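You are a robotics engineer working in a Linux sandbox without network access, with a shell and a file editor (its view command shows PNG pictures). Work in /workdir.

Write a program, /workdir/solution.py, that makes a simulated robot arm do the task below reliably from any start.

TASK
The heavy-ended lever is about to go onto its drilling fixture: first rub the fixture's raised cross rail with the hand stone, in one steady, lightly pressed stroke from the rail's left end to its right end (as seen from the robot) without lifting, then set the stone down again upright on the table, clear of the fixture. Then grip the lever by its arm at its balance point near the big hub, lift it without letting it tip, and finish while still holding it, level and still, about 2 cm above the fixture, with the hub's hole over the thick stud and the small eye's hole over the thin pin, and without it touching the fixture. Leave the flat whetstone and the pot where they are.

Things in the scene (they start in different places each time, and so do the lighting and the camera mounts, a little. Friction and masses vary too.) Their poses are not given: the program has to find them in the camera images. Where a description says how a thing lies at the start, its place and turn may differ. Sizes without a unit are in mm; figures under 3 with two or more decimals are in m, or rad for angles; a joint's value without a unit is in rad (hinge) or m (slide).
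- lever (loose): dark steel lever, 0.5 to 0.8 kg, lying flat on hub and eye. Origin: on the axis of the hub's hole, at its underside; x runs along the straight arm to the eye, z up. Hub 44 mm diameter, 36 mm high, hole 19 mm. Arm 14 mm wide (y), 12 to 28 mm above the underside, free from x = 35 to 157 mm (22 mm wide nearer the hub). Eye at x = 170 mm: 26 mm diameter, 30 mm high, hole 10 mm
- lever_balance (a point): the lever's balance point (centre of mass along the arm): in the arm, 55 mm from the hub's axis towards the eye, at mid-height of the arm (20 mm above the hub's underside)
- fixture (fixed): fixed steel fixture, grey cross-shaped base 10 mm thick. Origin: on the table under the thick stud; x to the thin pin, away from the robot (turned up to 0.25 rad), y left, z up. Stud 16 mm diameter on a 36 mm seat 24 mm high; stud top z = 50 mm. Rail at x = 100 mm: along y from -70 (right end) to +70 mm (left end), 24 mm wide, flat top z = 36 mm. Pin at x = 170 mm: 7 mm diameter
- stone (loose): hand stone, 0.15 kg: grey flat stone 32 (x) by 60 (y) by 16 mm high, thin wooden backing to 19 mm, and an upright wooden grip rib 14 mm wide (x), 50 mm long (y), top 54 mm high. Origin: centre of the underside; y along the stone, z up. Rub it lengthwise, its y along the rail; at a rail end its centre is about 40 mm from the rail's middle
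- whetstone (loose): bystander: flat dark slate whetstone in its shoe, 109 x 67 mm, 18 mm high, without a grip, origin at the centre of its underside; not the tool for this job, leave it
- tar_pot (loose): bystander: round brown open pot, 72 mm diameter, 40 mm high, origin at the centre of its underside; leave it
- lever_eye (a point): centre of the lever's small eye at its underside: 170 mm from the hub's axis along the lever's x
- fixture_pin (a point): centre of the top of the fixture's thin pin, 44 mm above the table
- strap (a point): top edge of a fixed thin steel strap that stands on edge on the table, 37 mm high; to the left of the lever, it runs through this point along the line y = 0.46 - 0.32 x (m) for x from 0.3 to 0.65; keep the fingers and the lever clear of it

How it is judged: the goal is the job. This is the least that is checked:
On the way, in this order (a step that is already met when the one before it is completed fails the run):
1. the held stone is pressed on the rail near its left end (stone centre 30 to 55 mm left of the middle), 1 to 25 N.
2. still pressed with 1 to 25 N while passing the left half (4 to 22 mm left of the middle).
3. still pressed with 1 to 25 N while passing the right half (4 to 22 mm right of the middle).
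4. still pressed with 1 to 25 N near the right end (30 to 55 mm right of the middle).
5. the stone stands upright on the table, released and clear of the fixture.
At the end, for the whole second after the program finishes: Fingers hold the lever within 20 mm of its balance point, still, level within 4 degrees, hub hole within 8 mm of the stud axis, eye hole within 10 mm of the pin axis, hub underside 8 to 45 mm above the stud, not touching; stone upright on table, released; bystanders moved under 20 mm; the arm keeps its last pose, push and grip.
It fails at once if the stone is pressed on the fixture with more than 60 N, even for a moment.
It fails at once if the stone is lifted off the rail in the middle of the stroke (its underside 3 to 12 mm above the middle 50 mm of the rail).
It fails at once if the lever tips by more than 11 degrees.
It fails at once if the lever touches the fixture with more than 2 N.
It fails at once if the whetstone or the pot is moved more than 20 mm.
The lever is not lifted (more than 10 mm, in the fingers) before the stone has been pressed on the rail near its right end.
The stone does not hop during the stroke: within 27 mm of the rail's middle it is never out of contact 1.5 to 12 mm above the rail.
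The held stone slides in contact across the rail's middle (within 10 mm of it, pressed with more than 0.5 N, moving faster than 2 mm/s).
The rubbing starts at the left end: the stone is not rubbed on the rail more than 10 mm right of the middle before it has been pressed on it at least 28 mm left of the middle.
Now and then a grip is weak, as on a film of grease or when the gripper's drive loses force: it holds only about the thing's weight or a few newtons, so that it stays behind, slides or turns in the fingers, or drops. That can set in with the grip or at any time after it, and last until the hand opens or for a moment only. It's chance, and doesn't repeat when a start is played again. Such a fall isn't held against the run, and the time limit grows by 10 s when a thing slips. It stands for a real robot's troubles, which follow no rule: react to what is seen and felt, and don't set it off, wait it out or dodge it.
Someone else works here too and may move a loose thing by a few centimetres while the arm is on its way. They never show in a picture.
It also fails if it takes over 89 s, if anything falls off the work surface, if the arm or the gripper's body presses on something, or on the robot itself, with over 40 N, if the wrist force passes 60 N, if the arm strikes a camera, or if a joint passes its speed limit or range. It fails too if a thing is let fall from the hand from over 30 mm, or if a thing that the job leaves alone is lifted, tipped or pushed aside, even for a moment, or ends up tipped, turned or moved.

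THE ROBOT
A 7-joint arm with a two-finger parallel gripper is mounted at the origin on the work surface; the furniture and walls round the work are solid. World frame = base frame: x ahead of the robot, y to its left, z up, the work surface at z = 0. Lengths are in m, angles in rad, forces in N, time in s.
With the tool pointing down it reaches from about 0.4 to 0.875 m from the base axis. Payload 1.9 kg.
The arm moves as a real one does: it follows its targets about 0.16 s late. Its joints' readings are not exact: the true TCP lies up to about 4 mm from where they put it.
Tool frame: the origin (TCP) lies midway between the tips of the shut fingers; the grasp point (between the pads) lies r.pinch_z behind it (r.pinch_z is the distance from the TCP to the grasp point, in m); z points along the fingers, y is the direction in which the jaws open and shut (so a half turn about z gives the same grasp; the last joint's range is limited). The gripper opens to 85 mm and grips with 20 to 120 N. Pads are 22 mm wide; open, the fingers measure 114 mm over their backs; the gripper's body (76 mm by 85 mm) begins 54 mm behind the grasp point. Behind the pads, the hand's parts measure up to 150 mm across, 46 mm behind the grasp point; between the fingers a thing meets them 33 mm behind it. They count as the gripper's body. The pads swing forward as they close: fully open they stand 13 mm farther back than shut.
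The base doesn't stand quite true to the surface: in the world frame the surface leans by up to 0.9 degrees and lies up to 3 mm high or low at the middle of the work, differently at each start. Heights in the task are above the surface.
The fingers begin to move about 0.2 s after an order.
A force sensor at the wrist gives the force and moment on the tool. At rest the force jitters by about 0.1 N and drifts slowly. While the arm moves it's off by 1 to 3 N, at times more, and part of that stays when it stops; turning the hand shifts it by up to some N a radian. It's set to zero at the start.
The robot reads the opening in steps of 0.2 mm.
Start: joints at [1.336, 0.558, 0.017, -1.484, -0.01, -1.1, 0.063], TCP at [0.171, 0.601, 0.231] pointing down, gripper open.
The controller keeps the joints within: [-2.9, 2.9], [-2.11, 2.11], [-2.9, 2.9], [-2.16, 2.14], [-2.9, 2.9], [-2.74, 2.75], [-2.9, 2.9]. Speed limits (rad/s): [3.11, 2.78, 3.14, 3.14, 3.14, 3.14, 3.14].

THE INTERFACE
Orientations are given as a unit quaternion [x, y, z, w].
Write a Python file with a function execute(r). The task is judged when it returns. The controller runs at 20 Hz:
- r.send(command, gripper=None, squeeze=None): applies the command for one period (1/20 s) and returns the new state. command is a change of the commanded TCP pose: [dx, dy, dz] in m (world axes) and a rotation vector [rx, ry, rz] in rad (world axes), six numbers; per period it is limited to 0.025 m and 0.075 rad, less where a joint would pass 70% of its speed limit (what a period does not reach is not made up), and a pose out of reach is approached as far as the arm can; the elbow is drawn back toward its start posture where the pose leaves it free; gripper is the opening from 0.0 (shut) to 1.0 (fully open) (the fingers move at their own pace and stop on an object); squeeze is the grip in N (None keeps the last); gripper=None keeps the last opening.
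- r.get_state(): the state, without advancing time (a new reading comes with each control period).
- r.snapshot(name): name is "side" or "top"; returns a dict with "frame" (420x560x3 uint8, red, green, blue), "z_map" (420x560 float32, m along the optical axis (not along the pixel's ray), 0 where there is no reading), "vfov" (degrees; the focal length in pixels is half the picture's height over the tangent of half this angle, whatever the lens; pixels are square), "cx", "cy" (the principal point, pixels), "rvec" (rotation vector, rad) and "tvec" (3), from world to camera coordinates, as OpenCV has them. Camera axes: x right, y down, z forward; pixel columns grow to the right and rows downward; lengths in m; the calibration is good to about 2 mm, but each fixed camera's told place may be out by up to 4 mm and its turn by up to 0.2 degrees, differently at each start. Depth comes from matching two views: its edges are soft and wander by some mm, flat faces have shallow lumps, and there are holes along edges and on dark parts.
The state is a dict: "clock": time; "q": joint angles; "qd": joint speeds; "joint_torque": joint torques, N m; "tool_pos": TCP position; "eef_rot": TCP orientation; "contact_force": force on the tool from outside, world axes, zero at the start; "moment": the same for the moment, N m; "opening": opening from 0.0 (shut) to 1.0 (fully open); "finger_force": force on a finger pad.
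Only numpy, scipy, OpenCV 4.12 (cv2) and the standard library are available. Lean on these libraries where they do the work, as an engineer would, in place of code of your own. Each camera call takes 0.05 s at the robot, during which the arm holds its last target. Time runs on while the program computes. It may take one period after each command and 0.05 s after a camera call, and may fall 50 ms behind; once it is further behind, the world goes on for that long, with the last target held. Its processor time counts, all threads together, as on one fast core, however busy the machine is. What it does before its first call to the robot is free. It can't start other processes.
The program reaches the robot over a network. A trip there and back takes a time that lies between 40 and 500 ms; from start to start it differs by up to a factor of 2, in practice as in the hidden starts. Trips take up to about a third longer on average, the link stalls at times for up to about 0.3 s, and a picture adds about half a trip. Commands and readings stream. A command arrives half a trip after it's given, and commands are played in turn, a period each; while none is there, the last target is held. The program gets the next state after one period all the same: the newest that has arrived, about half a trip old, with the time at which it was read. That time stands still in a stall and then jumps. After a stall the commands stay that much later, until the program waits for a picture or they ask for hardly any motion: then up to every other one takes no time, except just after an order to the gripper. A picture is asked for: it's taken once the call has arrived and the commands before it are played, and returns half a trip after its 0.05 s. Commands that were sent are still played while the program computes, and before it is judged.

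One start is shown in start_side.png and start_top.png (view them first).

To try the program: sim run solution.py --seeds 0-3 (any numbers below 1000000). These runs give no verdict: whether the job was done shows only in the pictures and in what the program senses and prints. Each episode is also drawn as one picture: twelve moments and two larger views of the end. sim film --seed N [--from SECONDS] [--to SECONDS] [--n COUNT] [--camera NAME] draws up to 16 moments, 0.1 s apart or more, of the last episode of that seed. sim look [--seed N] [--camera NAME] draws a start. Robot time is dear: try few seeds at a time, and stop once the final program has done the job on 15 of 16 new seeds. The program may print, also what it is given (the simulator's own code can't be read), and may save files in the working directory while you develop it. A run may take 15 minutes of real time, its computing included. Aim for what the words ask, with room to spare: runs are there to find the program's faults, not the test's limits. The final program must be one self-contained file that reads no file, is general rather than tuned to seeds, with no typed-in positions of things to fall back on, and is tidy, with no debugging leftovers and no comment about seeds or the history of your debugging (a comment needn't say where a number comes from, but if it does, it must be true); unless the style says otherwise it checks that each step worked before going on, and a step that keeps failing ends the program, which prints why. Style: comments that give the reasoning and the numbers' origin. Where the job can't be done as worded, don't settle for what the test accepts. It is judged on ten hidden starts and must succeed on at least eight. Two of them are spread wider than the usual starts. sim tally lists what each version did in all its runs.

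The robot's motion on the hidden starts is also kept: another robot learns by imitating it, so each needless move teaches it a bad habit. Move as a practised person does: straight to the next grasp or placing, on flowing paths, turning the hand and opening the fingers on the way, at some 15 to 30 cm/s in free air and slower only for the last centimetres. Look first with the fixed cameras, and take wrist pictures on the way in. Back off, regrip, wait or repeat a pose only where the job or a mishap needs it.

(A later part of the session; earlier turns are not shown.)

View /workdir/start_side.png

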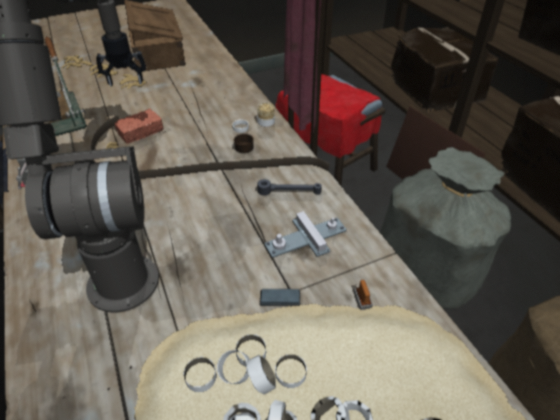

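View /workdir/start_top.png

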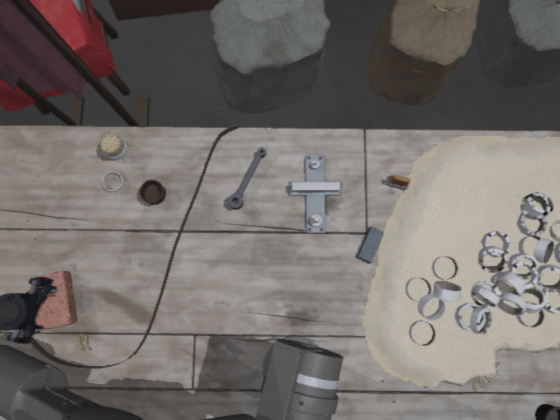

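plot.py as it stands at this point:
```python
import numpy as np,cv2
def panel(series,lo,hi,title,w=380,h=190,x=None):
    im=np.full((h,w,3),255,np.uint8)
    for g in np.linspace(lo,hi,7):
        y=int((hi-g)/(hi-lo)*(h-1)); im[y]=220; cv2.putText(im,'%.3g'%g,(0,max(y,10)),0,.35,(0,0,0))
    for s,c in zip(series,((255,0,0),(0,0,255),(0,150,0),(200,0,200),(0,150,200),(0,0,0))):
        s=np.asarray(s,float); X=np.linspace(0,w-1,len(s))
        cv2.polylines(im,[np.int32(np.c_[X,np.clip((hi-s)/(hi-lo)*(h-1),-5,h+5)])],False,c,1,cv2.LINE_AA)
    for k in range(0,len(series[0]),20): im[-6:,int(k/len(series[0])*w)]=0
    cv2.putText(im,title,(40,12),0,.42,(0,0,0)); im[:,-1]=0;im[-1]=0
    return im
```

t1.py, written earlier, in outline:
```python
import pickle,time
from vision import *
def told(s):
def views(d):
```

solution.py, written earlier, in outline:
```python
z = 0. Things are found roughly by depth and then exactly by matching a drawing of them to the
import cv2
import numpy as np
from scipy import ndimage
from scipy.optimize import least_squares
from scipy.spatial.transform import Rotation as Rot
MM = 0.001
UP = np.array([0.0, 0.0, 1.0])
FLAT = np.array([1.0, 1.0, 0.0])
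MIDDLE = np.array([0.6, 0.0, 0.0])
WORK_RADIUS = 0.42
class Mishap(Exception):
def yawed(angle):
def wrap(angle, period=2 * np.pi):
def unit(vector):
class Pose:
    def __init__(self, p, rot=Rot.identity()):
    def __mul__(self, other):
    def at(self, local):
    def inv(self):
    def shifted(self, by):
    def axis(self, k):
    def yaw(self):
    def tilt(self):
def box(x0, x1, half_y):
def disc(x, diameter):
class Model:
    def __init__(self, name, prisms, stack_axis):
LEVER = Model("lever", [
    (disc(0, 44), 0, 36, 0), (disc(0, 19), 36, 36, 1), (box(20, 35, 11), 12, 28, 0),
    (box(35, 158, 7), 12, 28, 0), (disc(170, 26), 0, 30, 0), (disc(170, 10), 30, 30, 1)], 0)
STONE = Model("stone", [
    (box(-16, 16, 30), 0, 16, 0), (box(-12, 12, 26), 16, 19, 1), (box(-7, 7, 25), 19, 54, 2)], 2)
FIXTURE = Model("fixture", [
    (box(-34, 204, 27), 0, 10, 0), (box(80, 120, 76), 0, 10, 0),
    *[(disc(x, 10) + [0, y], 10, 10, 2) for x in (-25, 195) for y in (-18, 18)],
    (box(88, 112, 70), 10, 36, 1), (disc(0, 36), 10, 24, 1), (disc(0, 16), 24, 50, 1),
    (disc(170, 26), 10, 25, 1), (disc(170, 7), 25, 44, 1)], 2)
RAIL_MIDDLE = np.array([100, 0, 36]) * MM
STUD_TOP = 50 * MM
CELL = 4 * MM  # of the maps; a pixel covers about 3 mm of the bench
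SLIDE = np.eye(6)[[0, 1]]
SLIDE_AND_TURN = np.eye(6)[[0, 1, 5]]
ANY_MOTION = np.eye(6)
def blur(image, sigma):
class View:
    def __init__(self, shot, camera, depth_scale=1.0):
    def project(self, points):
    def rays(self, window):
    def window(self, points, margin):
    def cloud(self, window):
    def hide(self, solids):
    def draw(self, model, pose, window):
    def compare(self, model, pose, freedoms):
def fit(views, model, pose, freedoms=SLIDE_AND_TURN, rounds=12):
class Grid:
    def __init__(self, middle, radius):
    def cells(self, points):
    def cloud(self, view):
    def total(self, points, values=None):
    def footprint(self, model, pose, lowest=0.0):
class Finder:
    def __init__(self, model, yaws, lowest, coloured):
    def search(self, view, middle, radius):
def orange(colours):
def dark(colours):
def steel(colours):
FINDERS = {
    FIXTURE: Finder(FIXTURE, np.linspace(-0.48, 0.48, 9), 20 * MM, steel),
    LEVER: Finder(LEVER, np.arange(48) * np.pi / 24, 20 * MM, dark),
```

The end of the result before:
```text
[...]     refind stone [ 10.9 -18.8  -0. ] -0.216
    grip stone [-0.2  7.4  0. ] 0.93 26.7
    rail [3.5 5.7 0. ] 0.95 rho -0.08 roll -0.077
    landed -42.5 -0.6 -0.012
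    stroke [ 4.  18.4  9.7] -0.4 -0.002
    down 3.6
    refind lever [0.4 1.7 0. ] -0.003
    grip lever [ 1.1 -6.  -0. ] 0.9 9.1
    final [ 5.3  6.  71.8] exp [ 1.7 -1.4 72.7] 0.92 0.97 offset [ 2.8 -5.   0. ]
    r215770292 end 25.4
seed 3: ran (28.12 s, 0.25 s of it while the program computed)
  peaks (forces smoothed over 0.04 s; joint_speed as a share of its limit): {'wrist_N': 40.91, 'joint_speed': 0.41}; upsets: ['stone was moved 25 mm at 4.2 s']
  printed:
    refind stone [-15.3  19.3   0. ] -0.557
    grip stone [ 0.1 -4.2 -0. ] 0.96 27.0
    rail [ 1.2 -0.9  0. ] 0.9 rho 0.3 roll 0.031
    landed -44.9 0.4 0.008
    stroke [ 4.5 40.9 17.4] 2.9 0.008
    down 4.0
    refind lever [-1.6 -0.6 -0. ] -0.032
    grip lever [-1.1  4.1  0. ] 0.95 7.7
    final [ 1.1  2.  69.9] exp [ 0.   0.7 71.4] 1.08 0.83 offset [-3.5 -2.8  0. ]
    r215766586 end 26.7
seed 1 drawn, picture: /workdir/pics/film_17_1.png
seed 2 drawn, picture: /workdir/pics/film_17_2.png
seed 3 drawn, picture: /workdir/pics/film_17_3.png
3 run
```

```bash
cd /workdir; cat > an.py <<'E'
import pickle,sys;from plot import *
from scipy.spatial.transform import Rotation as R
cols=[]
for n in sys.argv[1:]:
    d=pickle.load(open('data/%s.pkl'%n,'rb'));L=d['log']
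    F=np.array([l[3]['contact_force'][2] for l in L]);T=np.array([l[3]['joint_torque'] for l in L]);Q=np.array([l[3]['q'] for l in L]);P=np.array([l[3]['tool_pos'] for l in L])
    C=d['s0']['tool_pos']+np.cumsum([l[0][:3] for l in L],0); t=np.array([l[3]['clock'] for l in L])
    a=d['pics'][4][1]; b=a+150; z0=P[a+100,2]; V=np.linalg.norm(np.diff(C,axis=0),axis=1)*20
    print(n,[(p[1],round(p[3]['clock'],1),np.round((p[3]['tool_pos']-C[max(p[1]-1,0)])*1e3,1).tolist()) for p in d['pics'][2:]], 'end err',np.round((P[-1]-C[-1])*1e3,1))
    w=600
    cols.append(np.vstack([panel([F,np.array([l[3]['opening']*85 for l in L]),V*100],-10,50,n+' Fz gap speed',w),panel([F[a:b],np.diff(t)[a:b]*50],-5,55,'F',w),panel([(C[a:b,2]-z0)*1e3,(P[a:b,2]-z0)*1e3],-3,9,'z cmd/act',w),panel([T[a:b,0],T[a:b,1]+55,T[a:b,3]-15,T[a:b,2]],-45,45,'T1,T2+55,T4-15,T3',w),panel([(Q[a:b,k]-Q[a+20,k])*1e3 for k in(1,3,2)],-60,60,'q2,q4,q3',w)]))
cv2.imwrite('v.png',np.hstack(cols))
E
python3 an.py r215767770 r215770292 r215766586
cat > replay.py <<'E'
import pickle,sys,cv2,numpy as np
import solution as S
from t1 import overlay
class Rp:
    def __init__(s,d): s.d=d;s.i=0;s.k=0;s.st=d['s0']
    def get_state(s): return s.st
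    def send(s,c,gripper=None,squeeze=None):
        lim=s.d['pics'][s.k][1] if s.k<len(s.d['pics']) else len(s.d['log'])
        s.st=s.d['log'][min(s.i,lim-1)][3]; s.i+=1; return s.st
    def snapshot(s,n):
        p=s.d['pics'][s.k]; s.k+=1; s.i=p[1]; s.st=p[3]; return p[2]
rows=[];f0=S.fit
for n in sys.argv[1:]:
    ims=[]
    def fit(views,model,pose,*a,**k):
        r=f0(views,model,pose,*a,**k)
        if len(views)==1 and model is not S.FIXTURE:
            import copy; v=copy.copy(views[0]); v.image=v.image**.7*5.2; v.image[v.hidden]=v.image[v.hidden]*[1,1,.7]+[0,0,70]
            ims.append(overlay(v,model,r[0],*((45,3) if model is S.LEVER else (19,7))))
        return r
    S.fit=fit
    try: S.execute(Rp(pickle.load(open('data/%s.pkl'%n,'rb'))))
    except IndexError: pass
    rows.append(np.hstack((ims+[ims[0]*0]*7)[:7]))
cv2.imwrite('v2.png',np.vstack(rows))
E
python3 replay.py r215767770 r215770292 r215766586 >/dev/null
```

View /workdir/v.png

View /workdir/v2.png

```text
r215767770 [(86, 5.2, [-1.4, 1.6, 1.8]), (112, 6.8, [-0.3, 0.6, -1.2]), (159, 9.4, [1.2, 0.5, 1.9]), (425, 23.0, [4.4, -0.5, 3.2]), (453, 24.7, [-0.2, 0.3, 0.5]), (491, 27.0, [0.9, 0.6, 2.2])] end err [2.9 0.6 3.9]
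r215770292 [(77, 4.8, [-1.2, 1.5, 2.1]), (109, 6.7, [0.2, 0.4, 0.6]), (156, 9.3, [1.3, 1.8, 2.1]), (390, 21.4, [-0.2, 0.4, 1.3]), (418, 23.1, [-2.4, -0.2, -0.1]), (456, 25.4, [1.3, -1.7, 2.8])] end err [4.6 2.8 4. ]
r215766586 [(89, 5.4, [-1.9, 1.6, 2.6]), (127, 7.7, [0.2, 0.9, 0.1]), (166, 9.9, [0.4, -0.6, 1.0]), (411, 22.5, [3.5, -1.9, 2.9]), (440, 24.2, [-0.1, 0.4, 0.7]), (484, 26.7, [0.0, 0.8, 1.3])] end err [-0.4  1.   3.9]
```

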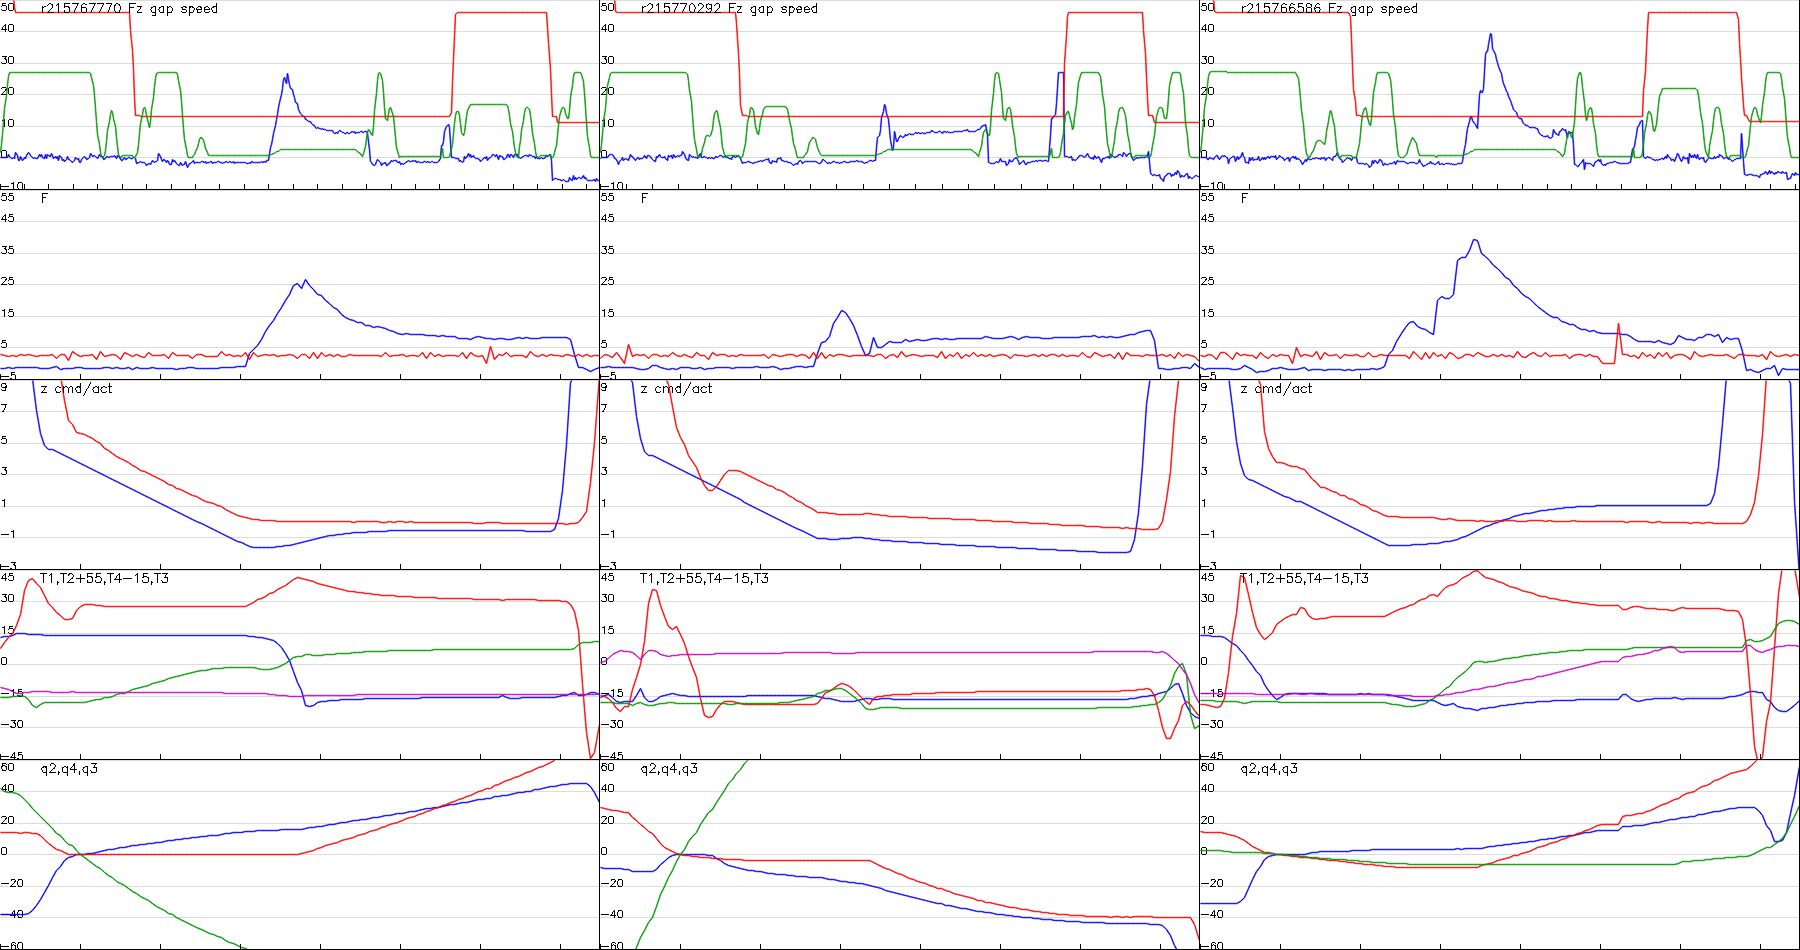

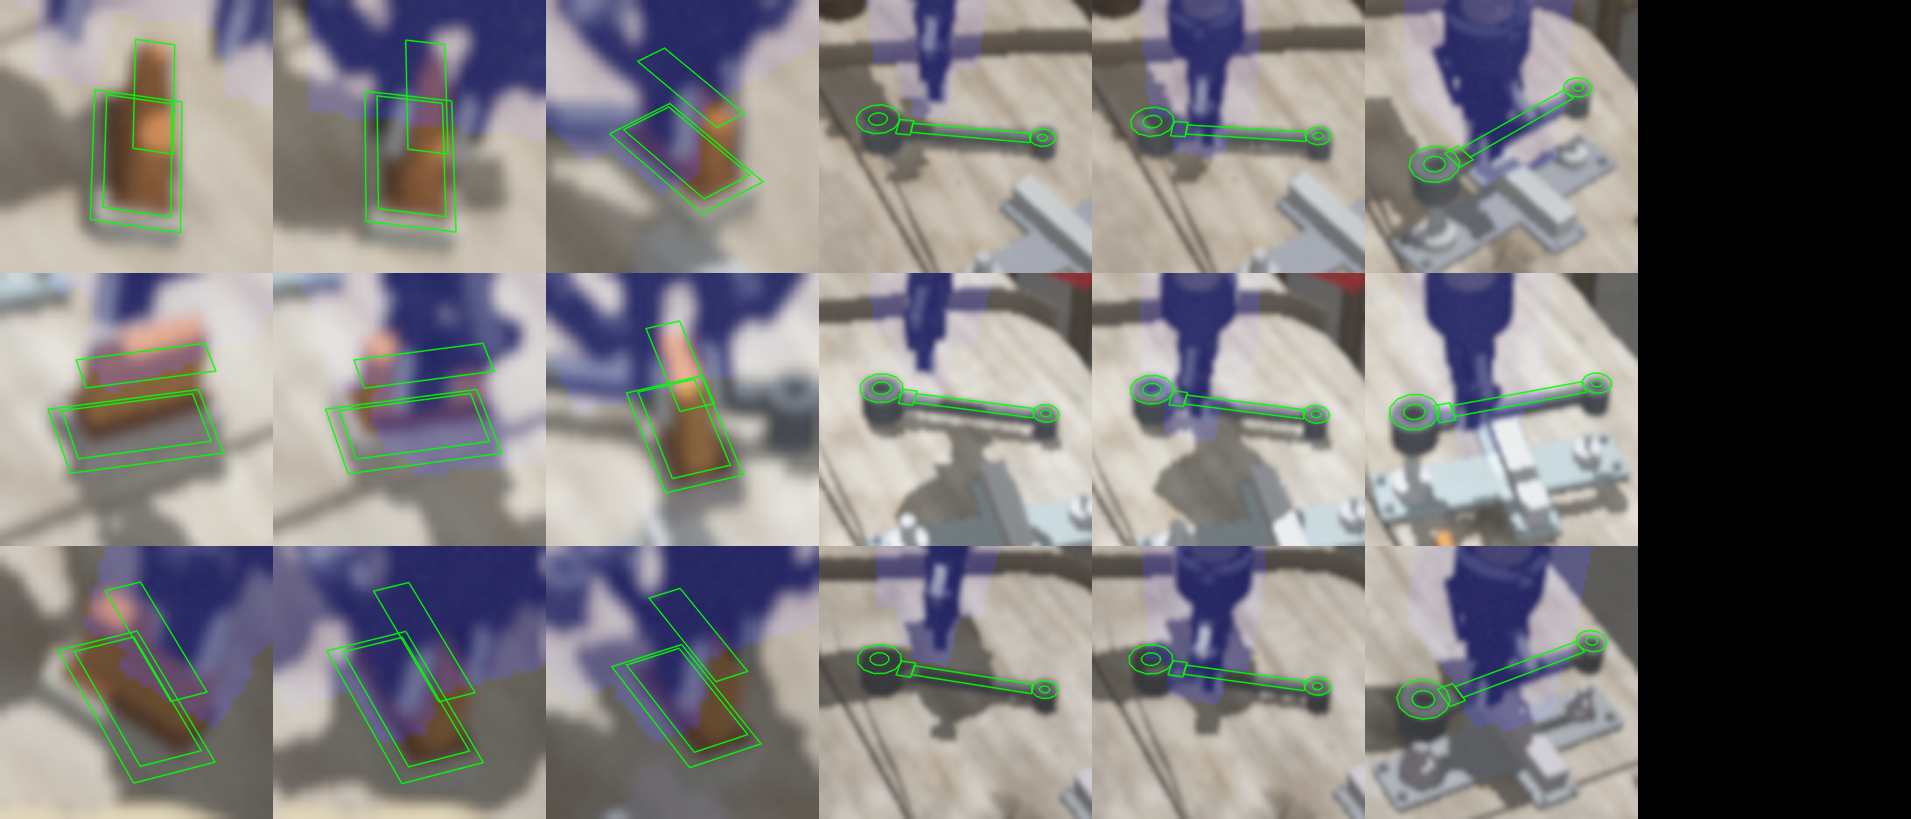

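```bash
cd /workdir; cat > rp2.py <<'E'
import pickle,sys,cv2,numpy as np,copy
import solution as S
from t1 import overlay
exec(open('replay.py').read().split('rows=[]')[0])
rows=[];f0=S.fit
for n in sys.argv[1:]:
    ims=[]
    def fit(views,model,pose,*a,**k):
        r=f0(views,model,pose,*a,**k)
        if model is S.LEVER:
            v=copy.copy(views[-1]); v.image=v.image**.7*5.2
            w=v.window(r[0].at(model.corners),0); c=v.project(r[0].at(model.centre)).astype(int)
            im=overlay(v,model,r[0],40,8)[160:500]
            uv=(v.project(r[0].at(model.corners))-c+40.5)*8-.5-[0,160]
            for p in uv[:12].tolist()+uv[-48:-36].tolist(): cv2.circle(im,(int(p[0]),int(p[1])),1,(0,0,255),-1)
            ims.append(im)
        return r
    S.fit=fit
    S.execute(Rp(pickle.load(open('data/%s.pkl'%n,'rb'))))
    rows.append(np.vstack(ims))
cv2.imwrite('v2.png',np.hstack(rows))
E
python3 rp2.py r215767770 r215770292 r215766586 >/dev/null
```

View /workdir/v2.png

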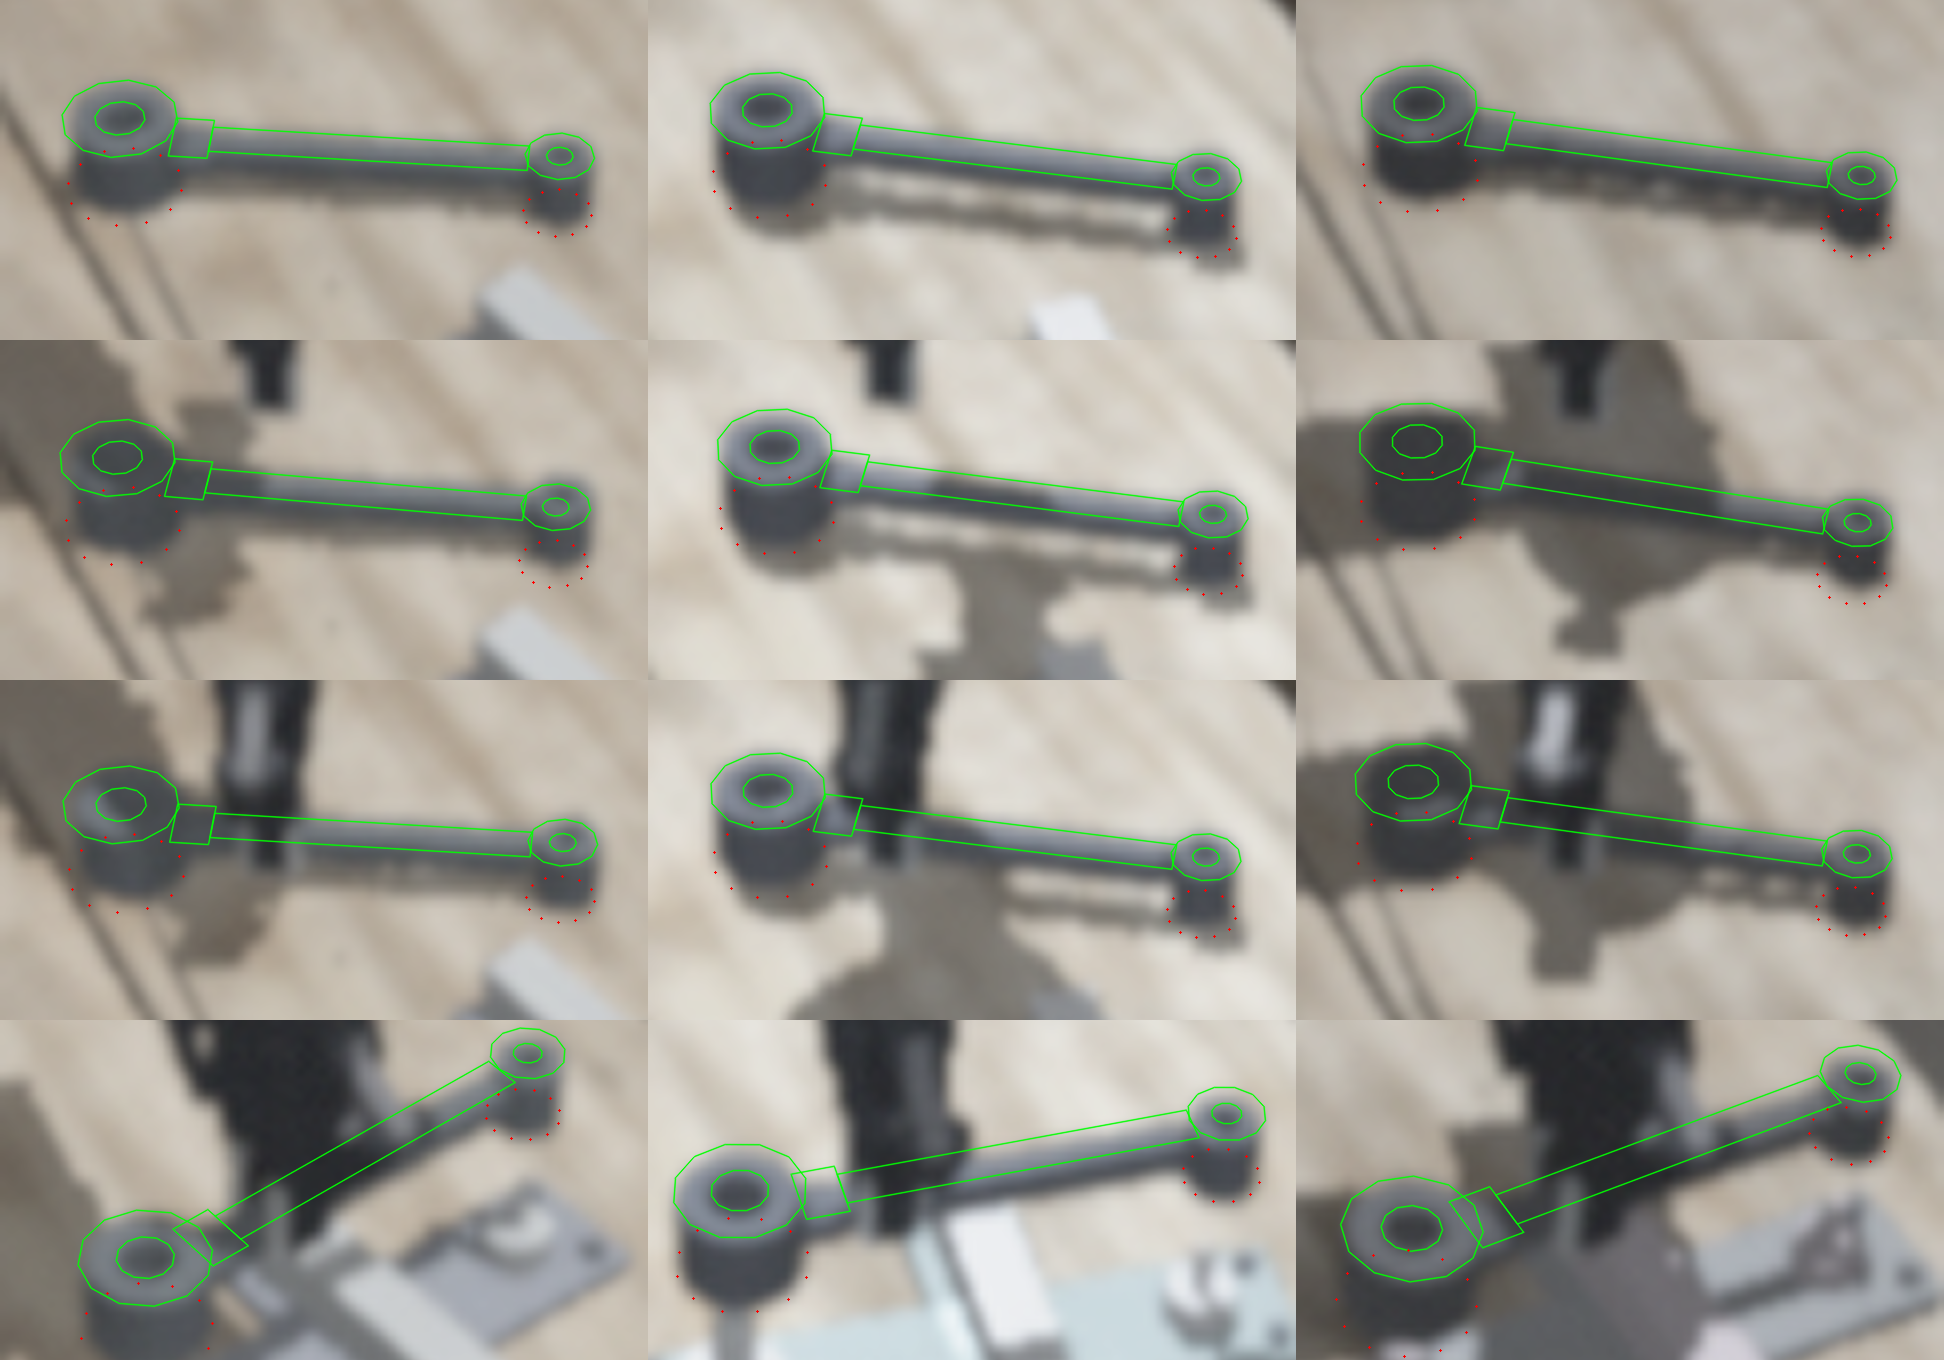

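```bash
cd /workdir; cat > rp3.py <<'E'
import pickle,sys,cv2,numpy as np,copy
import solution as S
exec(open('replay.py').read().split('rows=[]')[0])
rows=[];f0=S.fit;A=[]
i0=S.Arm.__init__
def init(s,*a): i0(s,*a); A.append(s)
S.Arm.__init__=init
for n in sys.argv[1:]:
    ims=[]
    def fit(views,model,pose,*a,**k):
        r=f0(views,model,pose,*a,**k)
        if model is S.LEVER and len(views)==1:
            v=views[0]; T=A[-1].reading; z=10
            c=v.project(T.at([0,0,-.03])).astype(int)
            im=cv2.getRectSubPix((v.image**.7*5.2)[...,::-1].astype(np.uint8),(61,61),tuple(map(float,c)))
            im=cv2.resize(im,None,fx=z,fy=z,interpolation=cv2.INTER_CUBIC)
            g=A[-1].gap/2
            for y in (g+.007,-g-.007):
                uv=(v.project(T.at([[-.011,y,0],[.011,y,0],[.011,y,-.0375],[-.011,y,-.0375]]))-c+30.5)*z-.5
                cv2.polylines(im,[np.int32(uv)],True,(0,255,255))
            for o,z0,z1,_ in model.prisms:
                uv=(v.project(r[0].at(np.c_[o,np.full(len(o),z1)]))-c+30.5)*z-.5
                cv2.polylines(im,[np.int32(uv)],True,(0,255,0))
            ims.append(im); print(n,np.round((T.inv()*r[0]).at([.055,0,0])*1e3,1),np.round(T.p*1e3,1),np.round((T.rot*S.POINTING_DOWN.inv()).as_rotvec(),3),file=sys.stderr)
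        return r
    S.fit=fit
    S.execute(Rp(pickle.load(open('data/%s.pkl'%n,'rb'))))
    rows.append(np.vstack(ims[-2:]))
cv2.imwrite('v2.png',np.hstack(rows))
E
python3 rp3.py r215767770 r215770292 r215766586 >/dev/null
```

View /workdir/v2.png

```text
r215767770 [-8.4  0.6 83.2] [471.2 156.9  83.2] [ 0.004 -0.004 -0.526]
r215767770 [-4.2  5.2 10.7] [466.7 157.7  10.7] [-0.001 -0.001 -0.528]
r215767770 [-3.1 -0.4  8.8] [487.4 -25.6  81.5] [-0.001 -0.005  0.223]
r215770292 [ 5.   3.7 80.4] [532.1 119.6  80.4] [ 0.    -0.001 -0.634]
r215770292 [ 6.4 -0.8  9.2] [529.9 119.    9.2] [-0.002  0.002 -0.633]
r215770292 [ 8.6 -6.2  9.5] [481.1 -58.3  82.1] [-0.003 -0.002 -0.208]
r215766586 [-8.4  1.9 81.9] [488.4 100.5  82. ] [ 0.003 -0.002 -0.596]
r215766586 [-4.5  4.8 10. ] [484.9 102.8  10. ] [-0.     0.    -0.597]
r215766586 [-5.7  1.8  8.2] [ 519.7 -150.3   79.1] [-0.001 -0.     0.039]
```

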